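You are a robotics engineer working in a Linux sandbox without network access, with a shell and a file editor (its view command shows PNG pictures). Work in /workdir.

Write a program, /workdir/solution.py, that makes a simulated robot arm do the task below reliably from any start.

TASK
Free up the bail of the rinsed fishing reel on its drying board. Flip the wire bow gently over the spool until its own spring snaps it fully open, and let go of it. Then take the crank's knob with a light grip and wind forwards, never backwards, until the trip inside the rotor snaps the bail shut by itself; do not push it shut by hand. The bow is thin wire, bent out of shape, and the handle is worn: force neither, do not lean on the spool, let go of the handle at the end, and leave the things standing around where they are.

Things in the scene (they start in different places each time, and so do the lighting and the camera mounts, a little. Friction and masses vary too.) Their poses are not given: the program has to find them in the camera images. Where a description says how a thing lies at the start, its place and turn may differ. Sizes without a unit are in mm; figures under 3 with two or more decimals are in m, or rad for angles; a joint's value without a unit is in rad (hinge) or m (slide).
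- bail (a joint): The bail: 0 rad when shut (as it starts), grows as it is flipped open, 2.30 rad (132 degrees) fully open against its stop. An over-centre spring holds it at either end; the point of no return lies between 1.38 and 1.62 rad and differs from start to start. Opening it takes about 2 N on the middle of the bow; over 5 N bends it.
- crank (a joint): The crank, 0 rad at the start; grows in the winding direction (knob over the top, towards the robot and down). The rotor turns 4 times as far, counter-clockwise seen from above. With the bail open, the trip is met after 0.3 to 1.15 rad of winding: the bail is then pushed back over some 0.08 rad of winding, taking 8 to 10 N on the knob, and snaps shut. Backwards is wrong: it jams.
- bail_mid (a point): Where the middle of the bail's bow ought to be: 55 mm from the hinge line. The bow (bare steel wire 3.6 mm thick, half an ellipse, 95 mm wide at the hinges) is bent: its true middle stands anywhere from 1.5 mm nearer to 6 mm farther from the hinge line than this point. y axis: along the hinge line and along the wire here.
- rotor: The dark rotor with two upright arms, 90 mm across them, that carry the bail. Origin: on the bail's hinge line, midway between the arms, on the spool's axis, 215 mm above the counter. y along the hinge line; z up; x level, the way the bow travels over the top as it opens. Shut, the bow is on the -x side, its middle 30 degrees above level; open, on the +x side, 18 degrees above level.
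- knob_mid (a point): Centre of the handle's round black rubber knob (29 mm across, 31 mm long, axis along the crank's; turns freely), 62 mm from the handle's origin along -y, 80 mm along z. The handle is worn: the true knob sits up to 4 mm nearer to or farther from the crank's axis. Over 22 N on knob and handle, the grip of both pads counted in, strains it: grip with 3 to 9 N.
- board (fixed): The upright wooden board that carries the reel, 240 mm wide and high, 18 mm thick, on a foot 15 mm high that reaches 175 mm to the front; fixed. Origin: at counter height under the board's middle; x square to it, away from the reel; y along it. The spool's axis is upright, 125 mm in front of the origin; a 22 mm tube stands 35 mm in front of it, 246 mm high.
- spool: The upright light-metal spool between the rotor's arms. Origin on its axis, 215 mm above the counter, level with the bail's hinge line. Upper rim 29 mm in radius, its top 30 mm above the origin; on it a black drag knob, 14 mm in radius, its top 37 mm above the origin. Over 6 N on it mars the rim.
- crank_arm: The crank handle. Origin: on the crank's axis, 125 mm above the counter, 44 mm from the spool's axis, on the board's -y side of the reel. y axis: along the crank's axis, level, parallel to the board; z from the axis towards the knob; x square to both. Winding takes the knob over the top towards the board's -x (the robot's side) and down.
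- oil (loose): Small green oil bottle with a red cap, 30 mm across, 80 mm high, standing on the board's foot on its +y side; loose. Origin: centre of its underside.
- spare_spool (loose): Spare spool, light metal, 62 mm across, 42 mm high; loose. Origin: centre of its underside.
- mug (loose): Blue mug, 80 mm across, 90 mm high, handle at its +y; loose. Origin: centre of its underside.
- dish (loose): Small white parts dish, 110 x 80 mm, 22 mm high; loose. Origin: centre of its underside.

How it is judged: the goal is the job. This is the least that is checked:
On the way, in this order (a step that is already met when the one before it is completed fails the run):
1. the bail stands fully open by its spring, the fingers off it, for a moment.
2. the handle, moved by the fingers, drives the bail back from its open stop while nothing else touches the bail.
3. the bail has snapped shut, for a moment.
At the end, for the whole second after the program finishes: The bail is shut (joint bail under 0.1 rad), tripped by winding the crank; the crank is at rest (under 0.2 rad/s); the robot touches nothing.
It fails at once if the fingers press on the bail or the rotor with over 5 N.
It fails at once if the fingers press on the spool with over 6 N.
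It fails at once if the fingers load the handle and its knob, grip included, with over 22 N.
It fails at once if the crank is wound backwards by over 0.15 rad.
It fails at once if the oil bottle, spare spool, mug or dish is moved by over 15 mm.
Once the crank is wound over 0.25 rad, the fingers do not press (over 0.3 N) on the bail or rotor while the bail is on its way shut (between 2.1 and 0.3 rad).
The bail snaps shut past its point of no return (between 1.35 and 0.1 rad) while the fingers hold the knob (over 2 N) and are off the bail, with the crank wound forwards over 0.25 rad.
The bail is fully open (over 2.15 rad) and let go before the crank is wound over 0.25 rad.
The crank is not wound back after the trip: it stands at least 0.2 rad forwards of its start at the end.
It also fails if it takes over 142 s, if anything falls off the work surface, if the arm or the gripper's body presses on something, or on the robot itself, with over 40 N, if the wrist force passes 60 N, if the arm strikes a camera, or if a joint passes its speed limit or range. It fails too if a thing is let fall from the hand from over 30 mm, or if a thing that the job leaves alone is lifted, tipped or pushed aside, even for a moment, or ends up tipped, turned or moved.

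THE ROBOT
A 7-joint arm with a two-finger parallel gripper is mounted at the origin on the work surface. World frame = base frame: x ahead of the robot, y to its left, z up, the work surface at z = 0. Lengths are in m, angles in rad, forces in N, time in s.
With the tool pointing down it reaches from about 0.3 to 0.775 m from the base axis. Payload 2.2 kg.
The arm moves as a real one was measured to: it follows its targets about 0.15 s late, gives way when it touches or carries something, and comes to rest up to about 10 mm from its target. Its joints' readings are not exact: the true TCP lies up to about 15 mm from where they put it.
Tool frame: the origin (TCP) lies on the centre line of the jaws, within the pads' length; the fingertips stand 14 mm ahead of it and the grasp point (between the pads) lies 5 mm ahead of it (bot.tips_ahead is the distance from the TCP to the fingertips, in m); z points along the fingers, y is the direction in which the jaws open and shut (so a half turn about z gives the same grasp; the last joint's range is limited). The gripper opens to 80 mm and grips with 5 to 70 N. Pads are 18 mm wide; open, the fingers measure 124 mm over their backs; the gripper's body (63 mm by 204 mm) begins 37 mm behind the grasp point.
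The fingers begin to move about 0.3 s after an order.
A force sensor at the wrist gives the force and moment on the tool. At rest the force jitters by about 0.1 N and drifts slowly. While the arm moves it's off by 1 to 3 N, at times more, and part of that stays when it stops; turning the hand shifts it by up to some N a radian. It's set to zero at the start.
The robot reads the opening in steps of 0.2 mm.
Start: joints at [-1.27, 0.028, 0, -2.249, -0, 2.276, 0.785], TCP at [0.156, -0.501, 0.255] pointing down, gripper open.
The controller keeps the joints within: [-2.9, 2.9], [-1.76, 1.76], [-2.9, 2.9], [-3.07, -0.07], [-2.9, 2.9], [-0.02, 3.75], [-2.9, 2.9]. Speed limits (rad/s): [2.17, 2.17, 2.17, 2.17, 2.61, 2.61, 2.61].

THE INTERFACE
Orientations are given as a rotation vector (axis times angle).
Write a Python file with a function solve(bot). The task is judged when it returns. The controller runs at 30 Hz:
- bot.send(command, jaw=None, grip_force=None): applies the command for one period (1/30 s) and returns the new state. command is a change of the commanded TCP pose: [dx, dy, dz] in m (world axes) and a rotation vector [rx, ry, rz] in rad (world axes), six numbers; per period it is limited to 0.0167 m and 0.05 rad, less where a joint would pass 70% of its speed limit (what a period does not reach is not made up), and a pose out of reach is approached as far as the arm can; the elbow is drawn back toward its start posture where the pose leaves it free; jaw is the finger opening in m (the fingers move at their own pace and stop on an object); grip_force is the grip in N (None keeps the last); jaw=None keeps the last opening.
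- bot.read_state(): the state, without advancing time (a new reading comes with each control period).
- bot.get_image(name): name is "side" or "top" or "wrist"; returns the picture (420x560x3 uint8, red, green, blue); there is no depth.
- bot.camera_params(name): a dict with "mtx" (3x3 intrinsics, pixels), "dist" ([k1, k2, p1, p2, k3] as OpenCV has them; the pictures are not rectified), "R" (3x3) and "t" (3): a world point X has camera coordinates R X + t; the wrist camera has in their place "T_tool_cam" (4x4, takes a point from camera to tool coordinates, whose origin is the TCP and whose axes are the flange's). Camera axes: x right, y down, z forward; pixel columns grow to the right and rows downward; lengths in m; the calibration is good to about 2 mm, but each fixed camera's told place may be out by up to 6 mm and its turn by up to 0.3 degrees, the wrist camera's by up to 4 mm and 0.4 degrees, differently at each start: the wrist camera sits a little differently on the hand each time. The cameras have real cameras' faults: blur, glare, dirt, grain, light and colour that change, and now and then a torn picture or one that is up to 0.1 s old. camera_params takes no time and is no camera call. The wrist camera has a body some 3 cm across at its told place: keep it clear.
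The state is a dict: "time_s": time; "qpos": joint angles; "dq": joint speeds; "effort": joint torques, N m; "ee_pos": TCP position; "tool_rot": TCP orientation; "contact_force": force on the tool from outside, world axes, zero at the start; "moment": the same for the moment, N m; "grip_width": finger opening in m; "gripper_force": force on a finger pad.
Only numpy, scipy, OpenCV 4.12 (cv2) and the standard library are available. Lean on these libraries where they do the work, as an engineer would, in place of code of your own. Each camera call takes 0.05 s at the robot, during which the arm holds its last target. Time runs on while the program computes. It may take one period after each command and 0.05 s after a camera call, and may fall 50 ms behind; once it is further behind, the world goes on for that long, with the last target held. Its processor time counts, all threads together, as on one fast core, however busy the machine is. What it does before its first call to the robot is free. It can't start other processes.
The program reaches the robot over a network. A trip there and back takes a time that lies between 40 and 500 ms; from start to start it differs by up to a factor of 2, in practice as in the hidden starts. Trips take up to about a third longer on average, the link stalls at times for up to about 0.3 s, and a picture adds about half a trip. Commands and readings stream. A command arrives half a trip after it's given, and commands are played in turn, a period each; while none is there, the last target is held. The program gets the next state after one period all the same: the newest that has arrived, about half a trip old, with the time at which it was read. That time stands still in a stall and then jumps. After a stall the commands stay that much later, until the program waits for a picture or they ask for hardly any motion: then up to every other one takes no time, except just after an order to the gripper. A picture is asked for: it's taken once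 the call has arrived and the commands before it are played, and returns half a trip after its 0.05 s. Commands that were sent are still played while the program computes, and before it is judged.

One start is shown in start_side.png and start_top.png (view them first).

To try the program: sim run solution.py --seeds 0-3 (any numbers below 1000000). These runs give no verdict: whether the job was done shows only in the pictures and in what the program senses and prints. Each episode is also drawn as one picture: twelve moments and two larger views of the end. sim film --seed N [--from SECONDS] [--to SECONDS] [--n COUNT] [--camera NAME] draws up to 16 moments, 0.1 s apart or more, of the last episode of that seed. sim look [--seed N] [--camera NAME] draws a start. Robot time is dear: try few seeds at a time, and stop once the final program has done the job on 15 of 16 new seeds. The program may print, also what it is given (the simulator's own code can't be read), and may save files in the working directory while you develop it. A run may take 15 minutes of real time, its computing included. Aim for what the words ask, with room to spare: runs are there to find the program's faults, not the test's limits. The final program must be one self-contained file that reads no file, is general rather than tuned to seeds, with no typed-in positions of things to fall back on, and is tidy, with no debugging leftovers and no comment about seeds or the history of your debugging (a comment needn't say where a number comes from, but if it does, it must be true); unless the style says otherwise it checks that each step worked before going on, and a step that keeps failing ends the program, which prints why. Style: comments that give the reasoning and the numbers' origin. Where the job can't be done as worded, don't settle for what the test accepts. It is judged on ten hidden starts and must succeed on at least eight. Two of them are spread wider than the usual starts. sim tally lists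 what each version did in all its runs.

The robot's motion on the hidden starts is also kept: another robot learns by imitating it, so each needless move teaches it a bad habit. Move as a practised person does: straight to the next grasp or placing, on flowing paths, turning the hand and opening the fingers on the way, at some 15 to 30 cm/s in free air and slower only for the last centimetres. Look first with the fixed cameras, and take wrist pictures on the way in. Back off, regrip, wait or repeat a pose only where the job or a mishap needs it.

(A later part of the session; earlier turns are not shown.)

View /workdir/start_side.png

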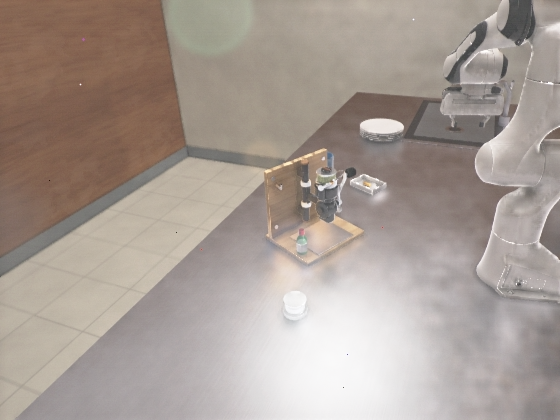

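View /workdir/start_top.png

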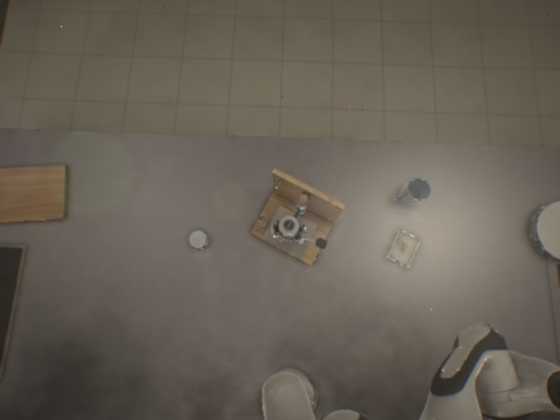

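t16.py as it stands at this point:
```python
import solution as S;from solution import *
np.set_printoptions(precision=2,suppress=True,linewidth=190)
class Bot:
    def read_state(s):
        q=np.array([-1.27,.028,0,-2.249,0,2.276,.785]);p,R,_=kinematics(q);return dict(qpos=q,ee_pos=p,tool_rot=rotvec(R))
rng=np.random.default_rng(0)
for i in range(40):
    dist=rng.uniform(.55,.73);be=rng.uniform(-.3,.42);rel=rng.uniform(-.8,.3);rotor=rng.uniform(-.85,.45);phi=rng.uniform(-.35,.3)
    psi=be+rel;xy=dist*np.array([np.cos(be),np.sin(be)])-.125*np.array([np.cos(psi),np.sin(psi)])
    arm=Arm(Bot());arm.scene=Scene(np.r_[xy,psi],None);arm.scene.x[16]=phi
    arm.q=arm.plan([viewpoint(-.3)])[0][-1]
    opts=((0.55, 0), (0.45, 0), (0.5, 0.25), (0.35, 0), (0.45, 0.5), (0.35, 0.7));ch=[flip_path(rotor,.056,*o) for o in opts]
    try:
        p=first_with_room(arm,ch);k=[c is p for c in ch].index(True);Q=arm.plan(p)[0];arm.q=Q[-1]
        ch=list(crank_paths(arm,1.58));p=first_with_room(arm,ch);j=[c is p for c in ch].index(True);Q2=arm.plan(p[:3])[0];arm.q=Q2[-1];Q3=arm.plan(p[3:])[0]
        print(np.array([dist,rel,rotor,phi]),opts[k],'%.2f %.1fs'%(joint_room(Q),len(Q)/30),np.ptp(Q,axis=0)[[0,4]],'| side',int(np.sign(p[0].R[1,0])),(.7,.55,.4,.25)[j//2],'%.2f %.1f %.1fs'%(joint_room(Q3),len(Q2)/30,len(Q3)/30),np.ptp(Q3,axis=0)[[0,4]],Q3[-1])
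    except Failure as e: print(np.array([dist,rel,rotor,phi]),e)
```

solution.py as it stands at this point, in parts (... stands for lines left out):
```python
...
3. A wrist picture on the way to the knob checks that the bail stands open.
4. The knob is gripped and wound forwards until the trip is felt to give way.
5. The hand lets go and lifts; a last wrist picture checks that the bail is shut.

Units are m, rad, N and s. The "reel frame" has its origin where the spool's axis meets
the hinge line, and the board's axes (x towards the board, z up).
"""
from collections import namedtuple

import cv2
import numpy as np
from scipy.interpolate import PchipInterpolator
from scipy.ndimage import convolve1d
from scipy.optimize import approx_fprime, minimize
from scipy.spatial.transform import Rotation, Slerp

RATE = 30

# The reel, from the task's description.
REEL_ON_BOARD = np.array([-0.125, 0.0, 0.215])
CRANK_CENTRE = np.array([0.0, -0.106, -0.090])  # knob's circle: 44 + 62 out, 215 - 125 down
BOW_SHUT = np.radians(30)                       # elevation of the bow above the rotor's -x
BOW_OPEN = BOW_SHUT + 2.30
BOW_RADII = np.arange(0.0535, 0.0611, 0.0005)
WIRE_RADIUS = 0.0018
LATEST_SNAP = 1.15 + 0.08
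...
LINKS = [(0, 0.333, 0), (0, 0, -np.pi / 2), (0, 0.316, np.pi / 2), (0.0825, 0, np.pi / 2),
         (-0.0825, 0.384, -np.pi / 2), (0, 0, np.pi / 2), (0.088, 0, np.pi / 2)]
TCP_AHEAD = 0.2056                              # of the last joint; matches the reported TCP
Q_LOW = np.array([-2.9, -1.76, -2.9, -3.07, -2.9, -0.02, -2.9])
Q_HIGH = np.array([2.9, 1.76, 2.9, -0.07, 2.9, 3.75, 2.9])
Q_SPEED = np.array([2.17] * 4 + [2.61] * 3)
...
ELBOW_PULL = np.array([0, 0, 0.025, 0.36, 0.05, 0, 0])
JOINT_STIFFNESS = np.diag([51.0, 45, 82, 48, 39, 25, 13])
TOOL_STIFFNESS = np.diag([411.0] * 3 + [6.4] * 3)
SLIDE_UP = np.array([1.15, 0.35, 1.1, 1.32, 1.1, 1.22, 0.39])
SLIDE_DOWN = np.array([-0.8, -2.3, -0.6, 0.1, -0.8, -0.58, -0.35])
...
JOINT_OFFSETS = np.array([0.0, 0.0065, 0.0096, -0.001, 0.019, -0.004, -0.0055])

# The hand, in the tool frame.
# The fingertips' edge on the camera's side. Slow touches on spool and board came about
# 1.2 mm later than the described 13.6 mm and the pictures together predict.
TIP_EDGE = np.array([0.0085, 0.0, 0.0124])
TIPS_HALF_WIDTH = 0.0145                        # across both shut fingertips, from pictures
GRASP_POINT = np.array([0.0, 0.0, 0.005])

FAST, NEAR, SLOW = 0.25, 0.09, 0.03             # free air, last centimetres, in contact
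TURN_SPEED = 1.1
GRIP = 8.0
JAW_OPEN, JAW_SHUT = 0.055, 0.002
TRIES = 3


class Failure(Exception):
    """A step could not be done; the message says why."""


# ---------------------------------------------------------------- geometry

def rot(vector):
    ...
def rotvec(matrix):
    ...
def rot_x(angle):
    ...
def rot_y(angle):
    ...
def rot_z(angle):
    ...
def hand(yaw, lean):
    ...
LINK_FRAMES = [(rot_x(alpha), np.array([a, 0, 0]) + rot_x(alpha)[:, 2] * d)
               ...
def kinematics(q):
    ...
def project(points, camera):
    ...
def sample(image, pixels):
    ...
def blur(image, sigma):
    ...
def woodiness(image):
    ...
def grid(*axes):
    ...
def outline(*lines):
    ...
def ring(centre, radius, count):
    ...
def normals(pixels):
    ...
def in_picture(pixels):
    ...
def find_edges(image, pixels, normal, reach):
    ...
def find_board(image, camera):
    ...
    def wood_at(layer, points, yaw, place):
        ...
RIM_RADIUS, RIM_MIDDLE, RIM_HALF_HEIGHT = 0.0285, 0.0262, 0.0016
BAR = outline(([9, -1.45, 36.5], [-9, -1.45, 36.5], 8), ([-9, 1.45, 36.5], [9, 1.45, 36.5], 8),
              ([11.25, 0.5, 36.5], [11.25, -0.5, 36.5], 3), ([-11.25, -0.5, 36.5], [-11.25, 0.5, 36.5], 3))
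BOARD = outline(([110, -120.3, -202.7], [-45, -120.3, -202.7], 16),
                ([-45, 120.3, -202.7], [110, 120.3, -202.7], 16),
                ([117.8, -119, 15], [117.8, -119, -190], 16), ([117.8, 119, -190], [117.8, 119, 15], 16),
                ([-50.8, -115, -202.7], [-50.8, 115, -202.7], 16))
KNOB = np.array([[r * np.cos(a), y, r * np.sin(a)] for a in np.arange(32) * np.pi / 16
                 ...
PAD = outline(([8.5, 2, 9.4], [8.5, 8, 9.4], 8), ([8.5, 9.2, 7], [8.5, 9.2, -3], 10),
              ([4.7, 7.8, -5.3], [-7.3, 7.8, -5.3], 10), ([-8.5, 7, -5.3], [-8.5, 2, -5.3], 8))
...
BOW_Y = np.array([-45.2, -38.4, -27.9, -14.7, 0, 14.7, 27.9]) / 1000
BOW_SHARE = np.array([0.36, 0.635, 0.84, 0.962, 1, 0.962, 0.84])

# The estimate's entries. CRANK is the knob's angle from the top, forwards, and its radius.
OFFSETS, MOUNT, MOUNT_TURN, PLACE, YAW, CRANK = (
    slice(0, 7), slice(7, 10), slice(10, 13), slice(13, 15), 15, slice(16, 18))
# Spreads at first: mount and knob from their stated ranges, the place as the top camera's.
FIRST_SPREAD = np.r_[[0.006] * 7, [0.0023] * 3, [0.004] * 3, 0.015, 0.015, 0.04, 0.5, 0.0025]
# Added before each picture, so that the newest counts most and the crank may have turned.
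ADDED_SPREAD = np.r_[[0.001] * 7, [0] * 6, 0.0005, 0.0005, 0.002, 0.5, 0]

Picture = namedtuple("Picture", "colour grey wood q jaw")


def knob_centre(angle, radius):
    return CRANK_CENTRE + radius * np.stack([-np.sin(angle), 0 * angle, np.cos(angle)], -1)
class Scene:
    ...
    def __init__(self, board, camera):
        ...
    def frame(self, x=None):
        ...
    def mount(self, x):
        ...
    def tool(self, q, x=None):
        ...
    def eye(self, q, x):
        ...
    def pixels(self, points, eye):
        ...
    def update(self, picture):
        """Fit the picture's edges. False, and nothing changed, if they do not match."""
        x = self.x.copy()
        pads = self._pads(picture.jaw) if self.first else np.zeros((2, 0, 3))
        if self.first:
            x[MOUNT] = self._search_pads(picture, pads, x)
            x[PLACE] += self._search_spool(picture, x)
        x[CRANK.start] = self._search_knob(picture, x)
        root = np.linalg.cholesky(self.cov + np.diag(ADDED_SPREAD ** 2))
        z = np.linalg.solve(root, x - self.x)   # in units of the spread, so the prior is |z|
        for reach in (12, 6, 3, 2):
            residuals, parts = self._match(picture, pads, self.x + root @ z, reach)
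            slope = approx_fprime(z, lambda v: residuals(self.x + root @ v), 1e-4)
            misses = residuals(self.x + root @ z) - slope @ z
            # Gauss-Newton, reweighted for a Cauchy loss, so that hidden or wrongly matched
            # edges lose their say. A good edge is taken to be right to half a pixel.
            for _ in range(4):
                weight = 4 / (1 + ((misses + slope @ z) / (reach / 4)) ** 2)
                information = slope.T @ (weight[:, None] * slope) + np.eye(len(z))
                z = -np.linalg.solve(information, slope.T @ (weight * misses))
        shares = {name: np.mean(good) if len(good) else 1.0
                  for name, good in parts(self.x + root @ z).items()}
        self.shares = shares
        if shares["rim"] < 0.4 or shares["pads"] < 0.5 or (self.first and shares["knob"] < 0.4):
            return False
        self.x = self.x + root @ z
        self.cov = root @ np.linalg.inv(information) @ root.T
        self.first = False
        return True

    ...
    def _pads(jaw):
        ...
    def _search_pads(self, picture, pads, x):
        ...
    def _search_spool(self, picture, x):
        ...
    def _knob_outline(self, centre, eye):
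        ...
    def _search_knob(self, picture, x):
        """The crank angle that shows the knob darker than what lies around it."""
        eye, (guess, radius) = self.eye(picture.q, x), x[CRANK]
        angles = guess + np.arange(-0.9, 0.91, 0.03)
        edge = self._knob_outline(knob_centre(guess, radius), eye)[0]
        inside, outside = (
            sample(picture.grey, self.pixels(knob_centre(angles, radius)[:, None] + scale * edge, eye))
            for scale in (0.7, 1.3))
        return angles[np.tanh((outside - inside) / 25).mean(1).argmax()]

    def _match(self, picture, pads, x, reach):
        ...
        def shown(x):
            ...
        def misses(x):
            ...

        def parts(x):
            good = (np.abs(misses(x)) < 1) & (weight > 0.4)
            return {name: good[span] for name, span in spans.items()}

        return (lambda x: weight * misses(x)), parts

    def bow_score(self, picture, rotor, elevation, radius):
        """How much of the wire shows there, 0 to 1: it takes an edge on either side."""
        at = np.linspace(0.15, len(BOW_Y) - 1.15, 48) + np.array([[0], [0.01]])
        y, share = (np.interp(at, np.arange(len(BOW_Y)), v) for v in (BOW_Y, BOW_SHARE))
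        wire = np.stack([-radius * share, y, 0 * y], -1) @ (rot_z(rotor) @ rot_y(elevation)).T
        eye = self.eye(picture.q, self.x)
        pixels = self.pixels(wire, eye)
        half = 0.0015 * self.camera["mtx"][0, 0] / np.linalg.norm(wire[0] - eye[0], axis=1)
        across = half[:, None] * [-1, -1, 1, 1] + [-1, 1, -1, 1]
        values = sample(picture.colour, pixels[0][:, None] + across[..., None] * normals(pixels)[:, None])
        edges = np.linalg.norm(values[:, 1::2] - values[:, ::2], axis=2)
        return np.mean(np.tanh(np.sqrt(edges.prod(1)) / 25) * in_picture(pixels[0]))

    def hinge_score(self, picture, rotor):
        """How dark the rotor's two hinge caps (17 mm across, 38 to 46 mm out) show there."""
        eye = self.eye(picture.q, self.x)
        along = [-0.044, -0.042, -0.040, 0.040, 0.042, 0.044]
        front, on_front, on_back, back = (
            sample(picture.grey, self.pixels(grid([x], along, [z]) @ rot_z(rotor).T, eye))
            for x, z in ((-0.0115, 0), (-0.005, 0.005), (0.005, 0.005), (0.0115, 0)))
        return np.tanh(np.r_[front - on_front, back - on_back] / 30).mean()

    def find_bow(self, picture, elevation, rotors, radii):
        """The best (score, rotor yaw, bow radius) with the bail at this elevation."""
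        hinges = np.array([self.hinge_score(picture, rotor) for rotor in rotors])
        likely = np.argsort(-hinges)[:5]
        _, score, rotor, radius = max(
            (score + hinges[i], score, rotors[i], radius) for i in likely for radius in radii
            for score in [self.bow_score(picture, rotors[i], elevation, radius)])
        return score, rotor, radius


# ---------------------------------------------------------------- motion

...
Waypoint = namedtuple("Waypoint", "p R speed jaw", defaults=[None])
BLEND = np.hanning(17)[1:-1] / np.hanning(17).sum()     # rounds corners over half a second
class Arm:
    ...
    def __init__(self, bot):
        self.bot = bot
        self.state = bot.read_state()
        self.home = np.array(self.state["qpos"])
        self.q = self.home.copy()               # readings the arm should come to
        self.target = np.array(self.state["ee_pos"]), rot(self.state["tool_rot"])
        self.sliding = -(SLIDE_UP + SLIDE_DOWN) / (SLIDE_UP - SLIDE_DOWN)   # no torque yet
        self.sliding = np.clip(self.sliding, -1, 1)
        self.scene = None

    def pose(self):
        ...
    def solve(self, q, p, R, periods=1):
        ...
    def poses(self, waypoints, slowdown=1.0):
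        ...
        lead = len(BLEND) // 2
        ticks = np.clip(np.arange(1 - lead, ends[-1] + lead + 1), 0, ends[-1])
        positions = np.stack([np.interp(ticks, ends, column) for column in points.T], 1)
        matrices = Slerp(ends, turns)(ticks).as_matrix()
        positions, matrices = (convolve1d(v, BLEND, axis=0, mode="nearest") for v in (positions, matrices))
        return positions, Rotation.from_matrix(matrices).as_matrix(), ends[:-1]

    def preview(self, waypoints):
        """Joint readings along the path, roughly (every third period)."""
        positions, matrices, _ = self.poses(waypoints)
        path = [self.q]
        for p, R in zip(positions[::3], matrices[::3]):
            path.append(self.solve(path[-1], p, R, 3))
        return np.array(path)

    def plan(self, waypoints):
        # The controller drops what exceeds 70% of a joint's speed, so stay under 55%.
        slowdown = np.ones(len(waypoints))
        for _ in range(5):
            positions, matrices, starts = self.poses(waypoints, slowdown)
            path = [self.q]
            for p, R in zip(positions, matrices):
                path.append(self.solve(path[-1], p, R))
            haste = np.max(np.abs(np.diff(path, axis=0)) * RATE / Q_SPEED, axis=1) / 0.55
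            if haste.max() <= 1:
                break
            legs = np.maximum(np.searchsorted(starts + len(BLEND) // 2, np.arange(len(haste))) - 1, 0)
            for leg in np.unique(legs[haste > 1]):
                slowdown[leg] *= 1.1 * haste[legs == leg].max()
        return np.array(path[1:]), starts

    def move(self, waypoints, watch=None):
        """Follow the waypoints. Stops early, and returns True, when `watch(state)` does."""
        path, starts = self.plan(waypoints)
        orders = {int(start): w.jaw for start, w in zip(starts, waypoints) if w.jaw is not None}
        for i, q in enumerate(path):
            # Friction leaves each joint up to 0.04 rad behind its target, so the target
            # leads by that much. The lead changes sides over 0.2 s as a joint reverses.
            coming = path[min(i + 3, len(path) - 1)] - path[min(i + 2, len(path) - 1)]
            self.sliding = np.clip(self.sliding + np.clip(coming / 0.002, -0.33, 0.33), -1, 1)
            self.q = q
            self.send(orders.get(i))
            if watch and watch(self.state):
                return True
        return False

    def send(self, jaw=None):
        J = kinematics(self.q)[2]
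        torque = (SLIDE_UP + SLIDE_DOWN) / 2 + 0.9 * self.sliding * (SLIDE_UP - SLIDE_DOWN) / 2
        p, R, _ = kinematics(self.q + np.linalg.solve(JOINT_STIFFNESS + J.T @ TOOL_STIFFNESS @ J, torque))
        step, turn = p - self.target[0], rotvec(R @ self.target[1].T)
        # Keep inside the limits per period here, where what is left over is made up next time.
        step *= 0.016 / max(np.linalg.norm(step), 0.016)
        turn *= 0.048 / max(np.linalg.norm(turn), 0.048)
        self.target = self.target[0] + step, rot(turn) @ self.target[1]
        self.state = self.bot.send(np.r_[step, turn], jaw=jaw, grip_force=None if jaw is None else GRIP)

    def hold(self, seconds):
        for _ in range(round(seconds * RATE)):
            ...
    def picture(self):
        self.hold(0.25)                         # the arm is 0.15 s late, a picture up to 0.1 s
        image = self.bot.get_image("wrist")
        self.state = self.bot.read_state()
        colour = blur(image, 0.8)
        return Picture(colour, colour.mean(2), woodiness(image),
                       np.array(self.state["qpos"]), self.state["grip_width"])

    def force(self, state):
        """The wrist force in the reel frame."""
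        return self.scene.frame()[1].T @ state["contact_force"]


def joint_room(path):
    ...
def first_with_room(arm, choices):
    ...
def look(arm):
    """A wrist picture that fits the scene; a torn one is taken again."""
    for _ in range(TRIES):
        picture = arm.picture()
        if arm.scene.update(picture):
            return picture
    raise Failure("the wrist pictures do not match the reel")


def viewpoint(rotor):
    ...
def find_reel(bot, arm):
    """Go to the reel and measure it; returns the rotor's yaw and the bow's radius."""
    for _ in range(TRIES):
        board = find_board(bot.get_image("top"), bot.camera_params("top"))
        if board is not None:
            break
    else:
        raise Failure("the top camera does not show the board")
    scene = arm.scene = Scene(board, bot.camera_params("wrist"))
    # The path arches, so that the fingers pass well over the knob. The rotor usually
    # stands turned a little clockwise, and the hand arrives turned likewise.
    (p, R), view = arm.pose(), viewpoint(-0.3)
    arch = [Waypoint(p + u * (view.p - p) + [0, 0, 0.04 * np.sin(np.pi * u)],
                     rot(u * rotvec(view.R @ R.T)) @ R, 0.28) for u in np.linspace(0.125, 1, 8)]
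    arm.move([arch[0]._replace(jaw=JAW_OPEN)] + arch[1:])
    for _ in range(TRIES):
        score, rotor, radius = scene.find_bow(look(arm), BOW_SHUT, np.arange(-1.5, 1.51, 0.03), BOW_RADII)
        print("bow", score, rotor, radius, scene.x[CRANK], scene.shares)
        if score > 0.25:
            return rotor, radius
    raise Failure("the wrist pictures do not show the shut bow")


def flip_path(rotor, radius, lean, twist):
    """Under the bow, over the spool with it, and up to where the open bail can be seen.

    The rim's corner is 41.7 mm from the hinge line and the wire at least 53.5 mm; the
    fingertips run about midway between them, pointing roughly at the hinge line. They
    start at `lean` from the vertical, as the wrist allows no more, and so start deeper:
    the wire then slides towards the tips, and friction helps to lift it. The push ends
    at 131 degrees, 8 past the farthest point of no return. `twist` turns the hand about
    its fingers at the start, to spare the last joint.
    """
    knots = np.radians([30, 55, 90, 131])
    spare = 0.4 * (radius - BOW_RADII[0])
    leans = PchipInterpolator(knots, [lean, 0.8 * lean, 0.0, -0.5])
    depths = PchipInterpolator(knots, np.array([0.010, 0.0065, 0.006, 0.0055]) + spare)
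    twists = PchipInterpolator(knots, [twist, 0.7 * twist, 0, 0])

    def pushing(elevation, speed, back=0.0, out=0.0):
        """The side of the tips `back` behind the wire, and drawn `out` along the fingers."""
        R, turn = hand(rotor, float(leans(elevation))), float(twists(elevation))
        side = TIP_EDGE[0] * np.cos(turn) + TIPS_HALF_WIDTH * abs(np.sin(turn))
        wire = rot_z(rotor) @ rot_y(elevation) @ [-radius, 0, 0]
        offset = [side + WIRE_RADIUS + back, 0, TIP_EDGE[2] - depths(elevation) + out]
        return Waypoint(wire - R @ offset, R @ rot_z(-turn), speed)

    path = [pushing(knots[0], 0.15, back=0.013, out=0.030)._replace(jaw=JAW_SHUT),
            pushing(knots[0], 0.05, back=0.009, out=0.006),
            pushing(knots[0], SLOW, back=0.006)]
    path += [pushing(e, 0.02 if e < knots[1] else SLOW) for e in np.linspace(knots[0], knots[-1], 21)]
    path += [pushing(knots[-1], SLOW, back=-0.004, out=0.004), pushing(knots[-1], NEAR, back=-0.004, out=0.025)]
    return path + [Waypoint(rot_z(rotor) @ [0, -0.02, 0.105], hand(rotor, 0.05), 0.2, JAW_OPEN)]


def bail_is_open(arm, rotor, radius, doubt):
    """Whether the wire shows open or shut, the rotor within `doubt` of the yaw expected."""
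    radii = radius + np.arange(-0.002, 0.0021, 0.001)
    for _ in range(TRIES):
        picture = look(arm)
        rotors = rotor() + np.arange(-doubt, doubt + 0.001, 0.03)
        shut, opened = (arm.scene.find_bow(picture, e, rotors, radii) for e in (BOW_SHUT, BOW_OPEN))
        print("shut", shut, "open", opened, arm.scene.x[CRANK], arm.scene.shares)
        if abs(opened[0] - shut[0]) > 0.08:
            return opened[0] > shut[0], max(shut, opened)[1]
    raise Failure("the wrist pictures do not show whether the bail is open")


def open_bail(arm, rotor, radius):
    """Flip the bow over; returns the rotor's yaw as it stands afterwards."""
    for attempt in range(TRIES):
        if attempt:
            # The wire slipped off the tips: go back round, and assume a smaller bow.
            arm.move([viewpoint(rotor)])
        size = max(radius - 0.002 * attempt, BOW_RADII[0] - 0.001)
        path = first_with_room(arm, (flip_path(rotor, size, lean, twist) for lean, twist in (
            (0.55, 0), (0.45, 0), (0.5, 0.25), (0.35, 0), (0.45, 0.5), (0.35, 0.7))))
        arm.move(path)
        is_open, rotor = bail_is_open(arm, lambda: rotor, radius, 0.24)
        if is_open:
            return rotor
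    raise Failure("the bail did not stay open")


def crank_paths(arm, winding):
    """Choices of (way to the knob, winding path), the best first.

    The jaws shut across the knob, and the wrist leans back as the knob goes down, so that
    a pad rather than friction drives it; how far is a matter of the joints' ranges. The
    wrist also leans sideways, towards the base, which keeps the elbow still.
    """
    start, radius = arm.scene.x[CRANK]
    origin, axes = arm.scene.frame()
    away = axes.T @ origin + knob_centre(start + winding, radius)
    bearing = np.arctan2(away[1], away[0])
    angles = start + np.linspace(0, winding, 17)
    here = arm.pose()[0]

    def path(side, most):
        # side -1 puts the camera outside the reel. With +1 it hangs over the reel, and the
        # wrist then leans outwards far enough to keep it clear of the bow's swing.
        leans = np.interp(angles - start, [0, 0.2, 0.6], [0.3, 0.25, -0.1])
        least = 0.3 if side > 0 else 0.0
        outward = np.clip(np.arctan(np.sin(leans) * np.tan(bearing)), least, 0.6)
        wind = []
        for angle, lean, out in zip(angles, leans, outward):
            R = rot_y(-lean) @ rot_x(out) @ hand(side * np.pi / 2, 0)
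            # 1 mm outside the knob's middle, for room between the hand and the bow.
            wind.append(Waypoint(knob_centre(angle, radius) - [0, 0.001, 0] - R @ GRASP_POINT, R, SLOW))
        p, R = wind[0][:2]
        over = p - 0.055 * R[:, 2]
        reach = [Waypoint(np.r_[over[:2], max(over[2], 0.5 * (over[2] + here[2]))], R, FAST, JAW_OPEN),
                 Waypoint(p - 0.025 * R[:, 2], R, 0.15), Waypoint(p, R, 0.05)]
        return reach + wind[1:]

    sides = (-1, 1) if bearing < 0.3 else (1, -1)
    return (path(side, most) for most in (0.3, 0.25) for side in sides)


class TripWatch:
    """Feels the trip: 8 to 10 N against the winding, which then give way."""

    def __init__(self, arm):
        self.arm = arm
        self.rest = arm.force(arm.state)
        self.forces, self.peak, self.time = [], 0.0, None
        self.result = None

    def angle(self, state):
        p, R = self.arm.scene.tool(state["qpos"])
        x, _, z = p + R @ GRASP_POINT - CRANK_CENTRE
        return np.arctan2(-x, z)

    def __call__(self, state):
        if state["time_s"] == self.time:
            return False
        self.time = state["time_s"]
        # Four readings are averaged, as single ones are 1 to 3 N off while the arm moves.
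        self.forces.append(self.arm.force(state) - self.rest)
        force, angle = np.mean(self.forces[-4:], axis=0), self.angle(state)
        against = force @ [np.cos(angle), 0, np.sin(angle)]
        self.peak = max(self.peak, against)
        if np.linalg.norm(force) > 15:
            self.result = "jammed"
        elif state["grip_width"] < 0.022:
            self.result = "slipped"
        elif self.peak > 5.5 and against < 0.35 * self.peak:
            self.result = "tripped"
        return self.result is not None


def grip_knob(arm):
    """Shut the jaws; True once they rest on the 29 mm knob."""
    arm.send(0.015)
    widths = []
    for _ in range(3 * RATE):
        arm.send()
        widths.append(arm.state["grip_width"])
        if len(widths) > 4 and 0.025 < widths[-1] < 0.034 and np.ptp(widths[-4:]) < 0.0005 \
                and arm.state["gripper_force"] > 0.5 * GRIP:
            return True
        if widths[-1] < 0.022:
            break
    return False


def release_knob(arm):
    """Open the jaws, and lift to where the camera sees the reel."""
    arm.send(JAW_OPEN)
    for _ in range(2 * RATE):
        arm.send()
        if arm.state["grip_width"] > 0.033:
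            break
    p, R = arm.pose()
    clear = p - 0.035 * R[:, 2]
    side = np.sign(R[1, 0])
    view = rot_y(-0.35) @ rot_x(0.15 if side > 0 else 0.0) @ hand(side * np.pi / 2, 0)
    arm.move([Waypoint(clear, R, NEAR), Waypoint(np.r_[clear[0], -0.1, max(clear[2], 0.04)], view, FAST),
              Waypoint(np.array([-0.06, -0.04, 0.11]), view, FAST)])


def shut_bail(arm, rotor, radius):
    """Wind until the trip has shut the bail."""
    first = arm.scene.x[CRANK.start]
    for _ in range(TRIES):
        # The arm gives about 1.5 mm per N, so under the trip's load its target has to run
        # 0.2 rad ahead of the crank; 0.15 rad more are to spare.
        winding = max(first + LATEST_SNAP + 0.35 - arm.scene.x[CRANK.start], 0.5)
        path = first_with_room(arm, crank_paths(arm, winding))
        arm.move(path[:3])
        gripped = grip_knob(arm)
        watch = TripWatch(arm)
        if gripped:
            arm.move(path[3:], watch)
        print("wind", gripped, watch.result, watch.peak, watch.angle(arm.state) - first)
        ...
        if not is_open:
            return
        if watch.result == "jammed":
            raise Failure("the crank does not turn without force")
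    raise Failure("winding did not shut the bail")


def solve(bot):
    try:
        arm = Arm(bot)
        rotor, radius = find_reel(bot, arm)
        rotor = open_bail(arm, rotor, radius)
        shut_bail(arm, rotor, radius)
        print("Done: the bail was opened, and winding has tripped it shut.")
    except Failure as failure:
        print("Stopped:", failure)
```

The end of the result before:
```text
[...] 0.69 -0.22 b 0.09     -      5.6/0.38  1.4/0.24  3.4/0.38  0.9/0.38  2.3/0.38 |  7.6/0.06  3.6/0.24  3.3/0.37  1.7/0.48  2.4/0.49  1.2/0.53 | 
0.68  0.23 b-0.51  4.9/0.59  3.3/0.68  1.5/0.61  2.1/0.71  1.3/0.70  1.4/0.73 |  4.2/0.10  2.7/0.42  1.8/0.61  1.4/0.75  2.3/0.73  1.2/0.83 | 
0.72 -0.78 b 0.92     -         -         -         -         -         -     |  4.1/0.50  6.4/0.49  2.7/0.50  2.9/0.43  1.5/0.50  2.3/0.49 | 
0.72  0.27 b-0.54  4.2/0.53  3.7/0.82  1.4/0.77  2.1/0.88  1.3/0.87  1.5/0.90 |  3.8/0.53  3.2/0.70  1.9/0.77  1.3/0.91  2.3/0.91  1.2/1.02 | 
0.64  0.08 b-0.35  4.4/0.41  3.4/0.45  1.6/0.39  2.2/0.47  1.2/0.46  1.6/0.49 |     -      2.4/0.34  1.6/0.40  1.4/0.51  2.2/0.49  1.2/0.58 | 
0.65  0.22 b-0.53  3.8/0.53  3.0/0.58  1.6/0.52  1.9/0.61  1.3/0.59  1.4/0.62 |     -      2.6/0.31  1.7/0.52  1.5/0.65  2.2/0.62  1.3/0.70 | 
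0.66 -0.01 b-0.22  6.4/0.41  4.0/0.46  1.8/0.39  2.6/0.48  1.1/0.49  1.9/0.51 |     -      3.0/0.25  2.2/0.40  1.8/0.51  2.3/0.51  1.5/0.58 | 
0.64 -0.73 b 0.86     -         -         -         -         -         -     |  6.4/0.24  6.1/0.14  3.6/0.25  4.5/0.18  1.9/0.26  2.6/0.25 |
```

```bash
cd /workdir; python3 - <<'E'
s=open('solution.py').read()
def rep(a,b):
    global s
    assert s.count(a)==1,(s.count(a),a); s=s.replace(a,b)
def between(a,b,new):
    global s
    i=s.index(a);j=s.index(b,i) if b else len(s);s=s[:i]+new+s[j:]
between("GRASP_POINT =","class Failure",'''# Where the knob's centre goes: 1.5 mm beyond the described grasp point, because under
# the trip's load the knob slips towards the palm, if at all.
GRASP_POINT = np.array([0.0, 0.0, 0.0065])

FAST, NEAR, SLOW = 0.25, 0.09, 0.03             # free air, last centimetres, in contact
TURN_SPEED = 1.3                                # the controller allows 1.5 rad/s
# The pads' friction on the knob measured 0.8 to 0.9. With 8 N they carry the trip's 10 N,
# and they slip before grip and friction together reach the handle's 22 N.
GRIP = 8.0
JAW_OPEN, JAW_ON_KNOB, JAW_SHUT = 0.055, 0.015, 0.002
TRIES = 3


''')
rep("0.0005, 0.0005, 0.002, 0.5, 0]","0.0005, 0.0005, 0.002, 0.1, 0]")
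rep("angles = guess + np.arange(-0.9, 0.91, 0.03)","angles = guess + np.linspace(-1, 1, 61) * (0.9 if self.first else 0.3)")
between("        shares = {name","        self.x = self.x + root @ z\n",'''        matched = parts(self.x + root @ z)
        # In a sound picture 70% or more of each of these outlines lies on an edge.
        needed = ("rim", "pads", "knob") if self.first else ("rim",)
        if min(matched[name].mean() for name in needed) < 0.45:
            return False
''')
between("    def bow_score","    def hinge_score",'''    def bow_score(self, picture, rotor, elevation, radius):
        """How well the wire shows there: 0.3 to 0.75 where it is, under 0.2 on clutter.

        A point counts if there is an edge on either side of it that runs along the wire.
        The geometric mean over six stretches asks for the whole bow to be there.
        """
        at = np.linspace(0.15, len(BOW_Y) - 1.15, 48) + np.array([[0], [0.01]])
        y, share = (np.interp(at, np.arange(len(BOW_Y)), v) for v in (BOW_Y, BOW_SHARE))
        wire = np.stack([-radius * share, y, 0 * y], -1) @ (rot_z(rotor) @ rot_y(elevation)).T
        eye = self.eye(picture.q, self.x)
        pixels = self.pixels(wire, eye)
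        across = normals(pixels)
        half = 0.0015 * self.camera["mtx"][0, 0] / np.linalg.norm(wire[0] - eye[0], axis=1)
        sides = pixels[0] + np.multiply.outer([-1, 1], half[:, None] * across)
        steps = np.array([across, across[:, ::-1] * [1, -1]])[:, None]
        change = sample(picture.colour, sides + steps) - sample(picture.colour, sides - steps)
        edge, clutter = (change ** 2).sum(-1)
        points = np.sqrt((edge / (edge + 9 * clutter + 100)).prod(0)) * in_picture(pixels[0])
        return gmean(points.reshape(6, -1).mean(1) + 0.02)

''')
rep("from scipy.spatial.transform import Rotation, Slerp\n","from scipy.spatial.transform import Rotation, Slerp\n")
rep("return gmean(points.reshape(6, -1).mean(1) + 0.02)","return np.exp(np.log(points.reshape(6, -1).mean(1) + 0.02).mean())")
between("    def find_bow","# ------",'''    def find_bow(self, picture, elevation, rotors, radii):
        """The best (score, rotor yaw, bow radius) with the bail at this elevation."""
        return max((self.bow_score(picture, rotor, elevation, radius), rotor, radius)
                   for rotor in rotors for radius in radii)


''')
rep('''        self.sliding = -(SLIDE_UP + SLIDE_DOWN) / (SLIDE_UP - SLIDE_DOWN)   # no torque yet
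        self.sliding = np.clip(self.sliding, -1, 1)
''','''        # From -1 (sliding down) to 1 (up) for each joint; at first, what asks for no torque.
        self.sliding = np.clip(-(SLIDE_UP + SLIDE_DOWN) / (SLIDE_UP - SLIDE_DOWN), -1, 1)
''')
between("    def preview","    def plan",'''    def preview(self, waypoints):
        """Joint readings along the path, roughly (every fourth period)."""
        positions, matrices, _ = self.poses(waypoints)
        path = [self.q]
        for p, R in zip(positions[::4], matrices[::4]):
            path.append(self.solve(path[-1], p, R, 4))
        return np.array(path)

    def choose(self, options):
        """Of (penalty, waypoints), the path with little joint travel and room to the limits."""
        rated = []
        for penalty, waypoints in options:
            path = self.preview(waypoints)
            room = min((path - Q_LOW).min(), (Q_HIGH - path).min())
            if room > 0.01:
                travel = np.abs(np.diff(path, axis=0)).sum()
                rated.append((penalty + travel + 100 * max(0.12 - room, 0), waypoints))
        if not rated:
            raise Failure("the reel stands where the arm's joints cannot follow it")
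        return min(rated, key=lambda pair: pair[0])[1]

''')
rep('''    def plan(self, waypoints):
''','''    def plan(self, waypoints):
        """Joint readings for each period, and the period each leg starts in."""
''')
rep('''            # Friction leaves each joint up to 0.04 rad behind its target, so the target
            # leads by that much. The lead changes sides over 0.2 s as a joint reverses.
''','''            # A joint's lead (see send) changes sides over 0.2 s as the joint reverses.
''')
rep('''    def send(self, jaw=None):
''','''    def send(self, jaw=None):
        """One period's command towards self.q.

        Friction leaves a joint up to 0.04 rad behind its target and the fingertips 5 mm,
        all the room there is under the bow; and the link is too slow for feedback. So the
        target leads by nine tenths of what the joints need to slide.
        """
''')
between("    def force(self, state):","# ------",'''
class Feel:
    """The wrist force in the reel frame since rest, averaged: moving, it is 1 to 3 N off."""

    def __init__(self, arm, count):
        self.axes = arm.scene.frame()[1]
        self.rest = np.array(arm.state["contact_force"])
        self.readings = deque(np.zeros((count, 3)), maxlen=count)
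        self.time = None

    def force(self, state):
        if state["time_s"] != self.time:        # a stalled link repeats its last reading
            self.time = state["time_s"]
            self.readings.append(state["contact_force"] - self.rest)
        return self.axes.T @ np.mean(self.readings, axis=0)


''')
rep("from collections import namedtuple","from collections import deque, namedtuple")
between("    for _ in range(TRIES):\n        score, rotor","def flip_path",'''    rotors = np.arange(-1.5, 1.51, 0.03)
    for _ in range(TRIES):
        picture = look(arm)
        likely = sorted(rotors, key=lambda rotor: scene.hinge_score(picture, rotor))[-5:]
        score, rotor, radius = scene.find_bow(picture, BOW_SHUT, likely, BOW_RADII)
        if score > 0.2:
            return rotor, radius
    raise Failure("the wrist pictures do not show the shut bow")


def check_bail(arm, rotor, radius, doubt):
    """Whether the bail is open, and the rotor's yaw, expected within `doubt` of `rotor`."""
    rotors = rotor + np.arange(-doubt, doubt + 0.001, 0.06)
    radii = radius + np.array([-0.0015, 0, 0.0015])
    for _ in range(TRIES):
        picture = look(arm)
        shut, opened = (arm.scene.find_bow(picture, e, rotors, radii) for e in (BOW_SHUT, BOW_OPEN))
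        worse, better = sorted([shut, opened])
        if better[0] > max(0.2, 1.4 * worse[0]):
            return better is opened, better[1]
    raise Failure("the wrist pictures do not show whether the bail is open")


''')
rep("0.02 if e < knots[1] else SLOW)","0.025 if e < knots[1] else SLOW)")
between("def bail_is_open","def solve(bot)",'''def open_bail(arm, rotor, radius):
    """Flip the bow over; returns the rotor's yaw as it stands afterwards."""
    for attempt in range(TRIES):
        if attempt:
            arm.move([viewpoint(rotor)])
        # If the wire slipped off the tips, the next try assumes a smaller bow.
        size = max(radius - 0.002 * attempt, BOW_RADII[0] - 0.001)
        # A more upright or twisted hand is a last resort, for reels close by or turned far.
        path = arm.choose((30 * (0.55 - lean) + 10 * twist, flip_path(rotor, size, lean, twist))
                          for lean, twist in ((0.55, 0), (0.45, 0), (0.35, 0), (0.5, 0.3), (0.4, 0.6)))
        feel = Feel(arm, 8)
        if arm.move(path, lambda state: np.linalg.norm(feel.force(state)) > 4.5):
            # The bow takes 2 N, so this is something else: draw the fingers straight back.
            p, R = arm.pose()
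            arm.move([Waypoint(p - 0.03 * R[:, 2], R, NEAR), path[-1]])
        is_open, rotor = check_bail(arm, rotor, radius, 0.24)
        if is_open:
            return rotor
    raise Failure("the bail did not stay open")


def crank_hand(lean, outward):
    """Jaws across the knob, the wrist leant back towards the robot and away from the reel.

    The camera is on the reel's side; the other way round, the last joint would run out of
    range on boards turned clockwise.
    """
    return rot_y(-lean) @ rot_x(outward) @ hand(np.pi / 2, 0)


def crank_path(arm, end, last_lean, last_outward):
    """The way on to the knob, and the winding to crank angle `end`.

    Near the top, 0.3 rad of lean lift the hand's body clear of the board, and 0.3 rad
    outward keep the camera clear of the bow's swing. Lower down the hand turns to the
    last lean; the more of it, the more a pad rather than friction drives the knob.
    """
    start, radius = arm.scene.x[CRANK]
    winding = []
    for angle in np.linspace(start, end, 17):
        R = crank_hand(*(np.interp(angle, [0.5, 1.5], [0.3, last]) for last in (last_lean, last_outward)))
        winding.append(Waypoint(knob_centre(angle, radius) - R @ GRASP_POINT, R, SLOW))
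    (p, R), (here, turned) = winding[0][:2], arm.pose()
    over = p - 0.06 * R[:, 2]
    over[2] = (over[2] + here[2]) / 2
    nearly = rot(0.2 * rotvec(turned @ R.T)) @ R
    # The jaws are ordered shut just before the hand arrives, as they start 0.3 s late.
    reach = [Waypoint(over, nearly, FAST), Waypoint(p - 0.03 * R[:, 2], R, 0.18),
             Waypoint(p, R, 0.06), Waypoint(p, R, SLOW, JAW_ON_KNOB)]
    return reach + winding[1:]


def knob_is_held(arm):
    """Wait for the jaws to shut; True if they rest on the 29 mm knob."""
    for _ in range(2 * RATE):
        arm.send()
        if arm.state["gripper_force"] > 0.7 * GRIP and 0.025 < arm.state["grip_width"] < 0.033:
            return True
    return False


class TripWatch:
    """Follows the winding. The crank drags with 2 N; the trip takes 8 to 10 and gives way."""

    def __init__(self, arm):
        self.scene, self.feel = arm.scene, Feel(arm, 4)
        self.angle = arm.scene.x[CRANK.start]   # the last at which the knob was in the jaws
        self.peak, self.tripped, self.jammed = 0.0, False, False

    def crank_angle(self, q):
        p, R = self.scene.tool(q)
        x, _, z = p + R @ GRASP_POINT - CRANK_CENTRE
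        return np.arctan2(-x, z)

    def __call__(self, state):
        if state["grip_width"] < 0.025:
            return True
        self.angle, force = self.crank_angle(state["qpos"]), self.feel.force(state)
        against = force @ [np.cos(self.angle), 0, np.sin(self.angle)]
        self.peak = max(self.peak, against)
        self.tripped = self.peak > 6 and against < 0.4 * self.peak
        self.jammed = np.linalg.norm(force) > 17
        return self.tripped or self.jammed


def release_knob(arm):
    """Open the jaws, and lift to where the camera looks down on the reel."""
    arm.send(JAW_OPEN)
    arm.hold(0.4)                               # the fingers start 0.3 s late
    p, R = arm.pose()
    arm.move([Waypoint(p - 0.03 * R[:, 2], R, NEAR),
              Waypoint(np.array([-0.055, -0.065, 0.105]), crank_hand(0.3, 0.3), FAST)])


def shut_bail(arm, rotor, radius):
    """Wind until the trip has shut the bail."""
    scene = arm.scene
    first = scene.x[CRANK.start]
    for _ in range(TRIES):
        # The arm gives about 1.5 mm per N, so under the trip's load its target has to run
        # 0.2 rad ahead of the crank; 0.2 rad more are to spare.
        end = max(first + LATEST_SNAP, scene.x[CRANK.start]) + 0.4
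        path = arm.choose((-12 * lean, crank_path(arm, end, lean, outward)) for lean, outward in (
            (0.55, 0.3), (0.55, 0.0), (0.42, 0.3), (0.3, 0.3), (0.3, 0.0), (0.1, 0.2)))
        arm.move(path[:4])
        held = knob_is_held(arm)
        watch = TripWatch(arm)
        if held:
            stopped = arm.move(path[4:], watch)
            # Unless it is stuck or lost, the knob goes on to where the hand was last sent.
            follows = watch.tripped or not stopped
            scene.x[CRANK.start] = watch.crank_angle(arm.q) if follows else watch.angle
        release_knob(arm)
        is_open, _ = check_bail(arm, rotor + 4 * (scene.x[CRANK.start] - first), radius, 0.6)
        if not is_open:
            return
        if watch.jammed:
            raise Failure("the crank does not turn without force")
    raise Failure("winding did not shut the bail")


''')
open('solution.py','w').write(s)
w=open('wrap.py').read()
w=w.replace("def solve(bot):\n","""_fb=Scene.find_bow
def _f(self,p,e,a,b):
    r=_fb(self,p,e,a,b);print('bow',round(e,1),np.round(r,3),'mid %.2f'%np.mean(a),self.x[16:].round(3));return r
Scene.find_bow=_f
_m=Scene._match
def _mm(self,p,pads,x,reach):
    a,b=_m(self,p,pads,x,reach)
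    def bb(x):
        r=b(x);print('match',{k:round(float(v.mean()),2) for k,v in r.items() if len(v)},((x-self.x)*1e3)[7:15].round(1));return r
    return a,bb
Scene._match=_mm
def solve(bot):
""",1)
open('wrap.py','w').write(w)
E
cat > t16.py <<'E'
import solution as S,time;from solution import *
np.set_printoptions(precision=2,suppress=True,linewidth=190)
class Bot:
    def read_state(s):
        q=np.array([-1.27,.028,0,-2.249,0,2.276,.785]);p,R,_=kinematics(q);return dict(qpos=q,ee_pos=p,tool_rot=rotvec(R))
rng=np.random.default_rng(0);room=lambda p:min((p-Q_LOW).min(),(Q_HIGH-p).min())
for i in range(50):
    dist=rng.uniform(.54,.76);be=rng.uniform(-.35,.45);rel=rng.uniform(-.9,.4);rotor=rng.uniform(-.9,.5);phi=rng.uniform(-.35,.3)
    psi=be+rel;xy=dist*np.array([np.cos(be),np.sin(be)])-.125*np.array([np.cos(psi),np.sin(psi)])
    arm=Arm(Bot());arm.scene=Scene(np.r_[xy,psi],None);arm.scene.x[16]=phi
    Q0=arm.plan([viewpoint(-.3)])[0];arm.q=Q0[-1]
    opts=((0.55, 0), (0.45, 0), (0.35, 0), (0.5, 0.3), (0.4, 0.6));ch=[(30*(.55-o[0])+10*o[1],flip_path(rotor,.056,*o)) for o in opts]
    try:
        t=time.time();p=arm.choose(ch);k=[c[1] is p for c in ch].index(True);Q=arm.plan(p)[0];arm.q=Q[-1];t=time.time()-t
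        o2=((0.55, 0.3), (0.55, 0.0), (0.42, 0.3), (0.3, 0.3), (0.3, 0.0), (0.1, 0.2))
        ch=[(-12*o[0],crank_path(arm,phi+1.63,*o)) for o in o2];p=arm.choose(ch);j=[c[1] is p for c in ch].index(True);Q2=arm.plan(p[:4])[0];arm.q=Q2[-1];Q3=arm.plan(p[4:])[0];arm.q=Q3[-1]
        p,R=arm.pose();Q4=arm.plan([Waypoint(p - 0.03 * R[:, 2], R, NEAR),Waypoint(np.array([-0.055, -0.065, 0.105]), crank_hand(0.3, 0.3), FAST)])[0]
        print(np.array([dist,rel,rotor,phi]),opts[k],o2[j],np.array([room(q) for q in(Q0,Q,Q2,Q3,Q4)]),np.array([len(q)/30 for q in(Q,Q2,Q3,Q4)]),np.ptp(Q3,axis=0)[[0,4]],round(t,2))
    except Failure as e: print(np.array([dist,rel,rotor,phi]),e)
E
OMP_NUM_THREADS=1 python3 t16.py
```

```text
[ 0.68 -0.85 -0.88  0.18] (0.5, 0.3) (0.55, 0.0) [0.38 0.08 0.18 0.42 0.5 ] [6.7  2.97 4.87 1.6 ] [0.27 1.  ] 0.15
[ 0.74  0.05 -0.14  0.26] (0.55, 0) (0.55, 0.3) [0.38 0.49 0.95 0.6  0.64] [7.1  3.   4.87 1.63] [0.71 0.6 ] 0.18
[ 0.72  0.21 -0.85  0.12] (0.55, 0) (0.55, 0.3) [0.58 0.59 0.96 0.64 0.71] [7.47 3.57 4.87 1.6 ] [0.59 0.42] 0.14
[ 0.58 -0.2  -0.48 -0.08] (0.55, 0) (0.3, 0.3) [0.05 0.2  0.33 0.14 0.1 ] [6.33 3.17 4.83 1.5 ] [0.23 0.74] 0.09
[ 0.55 -0.03  0.01  0.05] (0.35, 0) (0.42, 0.3) [0.17 0.03 0.34 0.14 0.1 ] [6.27 2.73 4.83 1.87] [0.21 0.94] 0.13
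[0.62 0.38 0.06 0.07] (0.55, 0) (0.55, 0.3) [0.19 0.31 0.82 0.31 0.31] [6.7  2.73 4.87 1.57] [0.41 0.44] 0.17
[ 0.69 -0.72  0.11 -0.01] (0.55, 0) (0.55, 0.0) [0.39 0.48 0.48 0.4  0.46] [6.5  2.4  4.87 1.87] [0.19 1.58] 0.14
[ 0.61  0.26  0.41 -0.12] (0.55, 0) (0.55, 0.3) [0.28 0.29 0.75 0.28 0.28] [7.   2.53 4.87 1.5 ] [0.29 0.56] 0.14
[ 0.67 -0.13 -0.43 -0.1 ] (0.55, 0) (0.55, 0.3) [0.36 0.4  0.65 0.27 0.27] [6.57 3.4  4.87 2.23] [0.08 1.11] 0.14
[ 0.74 -0.09 -0.78  0.19] (0.55, 0) (0.55, 0.3) [0.5  0.38 0.82 0.31 0.31] [6.97 3.73 4.87 2.1 ] [0.28 1.07] 0.14
[ 0.71  0.24 -0.82 -0.13] (0.55, 0) (0.55, 0.3) [0.51 0.55 0.99 0.64 0.65] [7.43 3.47 4.87 1.5 ] [0.49 0.43] 0.14
[ 0.57  0.14 -0.58 -0.32] (0.45, 0) (0.55, 0.3) [0.19 0.1  0.53 0.35 0.3 ] [6.4  3.4  4.87 1.53] [0.22 0.56] 0.14
[ 0.63 -0.78 -0.09 -0.16] (0.55, 0) (0.55, 0.0) [0.39 0.25 0.31 0.22 0.28] [6.3  2.37 4.87 1.77] [0.9  1.25] 0.09
[ 0.69  0.32 -0.39 -0.28] (0.55, 0) (0.55, 0.3) [0.5  0.35 1.   0.63 0.63] [6.57 3.03 4.87 1.47] [0.4  0.38] 0.14
[ 0.68 -0.33  0.44 -0.03] (0.55, 0) (0.42, 0.3) [0.14 0.31 0.57 0.42 0.35] [7.27 2.57 4.83 2.57] [0.07 1.13] 0.19
[ 0.63  0.39  0.43 -0.05] (0.55, 0) (0.55, 0.3) [0.32 0.44 0.9  0.36 0.36] [7.03 2.43 4.87 1.53] [0.41 0.41] 0.14
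[ 0.71 -0.21  0.2  -0.08] (0.55, 0) (0.55, 0.3) [0.35 0.39 0.74 0.28 0.28] [6.8  2.83 4.87 2.47] [0.09 1.3 ] 0.18
[ 0.7   0.31 -0.74  0.12] (0.55, 0) (0.55, 0.3) [0.36 0.45 0.96 0.6  0.65] [7.67 3.4  4.87 1.6 ] [0.55 0.35] 0.19
[ 0.74 -0.88  0.31  0.29] (0.55, 0) (0.55, 0.0) [ 0.18 -0.14  0.63  0.63  0.7 ] [4583.1     2.13    4.87    1.6 ] [0.7  0.68] 30.0
[0.75 0.36 0.35 0.18] (0.55, 0) (0.55, 0.3) [0.63 0.78 1.17 0.86 0.92] [7.2  2.4  4.87 1.6 ] [0.55 0.16] 0.14
[ 0.65  0.14  0.39 -0.18] (0.55, 0) (0.55, 0.3) [0.38 0.34 0.82 0.38 0.38] [7.1  2.57 4.87 1.57] [0.22 0.65] 0.14
[ 0.66  0.31 -0.84  0.13] (0.55, 0) (0.55, 0.3) [0.39 0.33 0.81 0.38 0.38] [7.03 3.53 4.87 1.6 ] [0.4  0.48] 0.14
[ 0.68  0.03 -0.88  0.14] (0.55, 0) (0.55, 0.3) [0.47 0.42 0.7  0.28 0.28] [7.03 3.77 4.87 1.83] [0.24 0.87] 0.14
[ 0.65 -0.81  0.28 -0.31] (0.55, 0) (0.55, 0.0) [0.12 0.42 0.41 0.31 0.37] [6.6  2.17 4.87 1.6 ] [0.36 1.2 ] 0.14
[ 0.62  0.36 -0.11 -0.18] (0.55, 0) (0.55, 0.3) [0.33 0.21 0.79 0.35 0.35] [6.47 2.87 4.87 1.5 ] [0.33 0.44] 0.13
[ 0.59 -0.61 -0.73 -0.16] (0.5, 0.3) (0.1, 0.2) [0.06 0.24 0.22 0.08 0.1 ] [6.6  3.1  4.8  1.47] [0.22 0.34] 0.13
[ 0.67  0.15 -0.12 -0.16] (0.55, 0) (0.55, 0.3) [0.33 0.28 0.86 0.42 0.42] [6.5  2.93 4.87 1.5 ] [0.24 0.65] 0.13
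[ 0.63 -0.09  0.44 -0.11] (0.55, 0) (0.55, 0.3) [0.15 0.2  0.6  0.25 0.25] [7.13 2.6  4.87 2.2 ] [0.1  1.04] 0.14
[ 0.66  0.2  -0.7  -0.09] (0.55, 0) (0.55, 0.3) [0.32 0.32 0.8  0.38 0.38] [6.9  3.47 4.87 1.53] [0.26 0.62] 0.17
[ 0.74  0.17 -0.32  0.19] (0.55, 0) (0.55, 0.3) [0.6  0.51 1.04 0.76 0.73] [7.03 3.03 4.87 1.6 ] [0.66 0.34] 0.18
[ 0.54 -0.8   0.01 -0.17] the reel stands where the arm's joints cannot follow it
[ 0.69 -0.74  0.31 -0.31] (0.55, 0) (0.55, 0.0) [0.15 0.49 0.55 0.41 0.45] [6.83 2.3  4.87 1.7 ] [0.12 1.48] 0.18
[ 0.62 -0.26  0.47  0.15] (0.55, 0) (0.42, 0.3) [0.25 0.15 0.38 0.27 0.21] [7.   2.4  4.83 2.8 ] [0.18 1.28] 0.14
[ 0.61  0.22  0.33 -0.02] (0.55, 0) (0.55, 0.3) [0.31 0.25 0.72 0.25 0.25] [6.9  2.63 4.87 1.53] [0.29 0.62] 0.14
[ 0.62 -0.49 -0.64  0.22] (0.55, 0) (0.1, 0.2) [0.04 0.3  0.23 0.17 0.19] [6.57 3.1  4.8  1.57] [0.23 0.55] 0.13
[0.72 0.35 0.4  0.14] (0.55, 0) (0.55, 0.3) [0.4  0.67 1.12 0.71 0.78] [7.13 2.4  4.87 1.6 ] [0.62 0.22] 0.14
[ 0.73 -0.72  0.04  0.11] (0.55, 0) (0.3, 0.3) [0.49 0.48 0.58 0.44 0.42] [6.63 2.53 4.83 1.57] [0.14 0.16] 0.17
[ 0.58  0.28 -0.11  0.03] (0.35, 0) (0.55, 0.3) [0.24 0.16 0.61 0.2  0.2 ] [6.27 2.93 4.87 1.57] [0.34 0.57] 0.13
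[ 0.58 -0.22 -0.78  0.29] (0.55, 0) (0.1, 0.2) [0.16 0.33 0.24 0.17 0.19] [6.63 3.27 4.8  1.6 ] [0.41 0.5 ] 0.14
[0.67 0.1  0.47 0.03] (0.55, 0) (0.55, 0.3) [0.46 0.4  0.83 0.32 0.32] [7.33 2.53 4.87 1.7 ] [0.27 0.75] 0.14
[ 0.61 -0.03 -0.63  0.03] (0.55, 0) (0.55, 0.3) [0.3  0.24 0.5  0.19 0.19] [6.53 3.47 4.87 2.13] [0.23 1.01] 0.15
[ 0.67 -0.81 -0.2   0.13] (0.55, 0) (0.55, 0.0) [0.12 0.16 0.4  0.37 0.45] [6.3  2.43 4.87 1.7 ] [0.28 1.21] 0.1
[ 0.58 -0.82  0.12 -0.29] (0.55, 0) (0.55, 0.0) [0.26 0.43 0.19 0.08 0.11] [6.33 2.23 4.87 1.7 ] [0.88 0.5 ] 0.1
[ 0.63 -0.29  0.38  0.15] (0.55, 0) (0.42, 0.3) [0.1  0.15 0.38 0.27 0.21] [6.83 2.5  4.83 2.93] [0.18 1.32] 0.14
[ 0.74 -0.8  -0.8   0.21] (0.5, 0.3) (0.55, 0.0) [0.46 0.27 0.3  0.59 0.65] [6.57 3.2  4.87 1.6 ] [0.66 0.99] 0.09
[ 0.68 -0.69  0.04 -0.14] (0.55, 0) (0.55, 0.0) [0.33 0.45 0.47 0.35 0.4 ] [6.43 2.57 4.87 1.93] [0.33 1.75] 0.13
[ 0.7  -0.24  0.21 -0.29] (0.55, 0) (0.55, 0.3) [0.35 0.36 0.75 0.5  0.42] [6.77 2.83 4.87 2.47] [0.12 1.15] 0.18
[ 0.67  0.15 -0.22  0.29] (0.55, 0) (0.55, 0.3) [0.43 0.26 0.77 0.29 0.29] [6.53 3.07 4.87 1.63] [0.36 0.7 ] 0.13
[ 0.58  0.14 -0.23  0.18] (0.35, 0) (0.55, 0.3) [0.08 0.14 0.52 0.14 0.14] [6.3  3.03 4.87 1.8 ] [0.34 0.81] 0.13
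[ 0.67  0.29 -0.81  0.19] (0.55, 0) (0.55, 0.3) [0.33 0.37 0.84 0.41 0.42] [7.17 3.53 4.87 1.6 ] [0.44 0.48] 0.18
```

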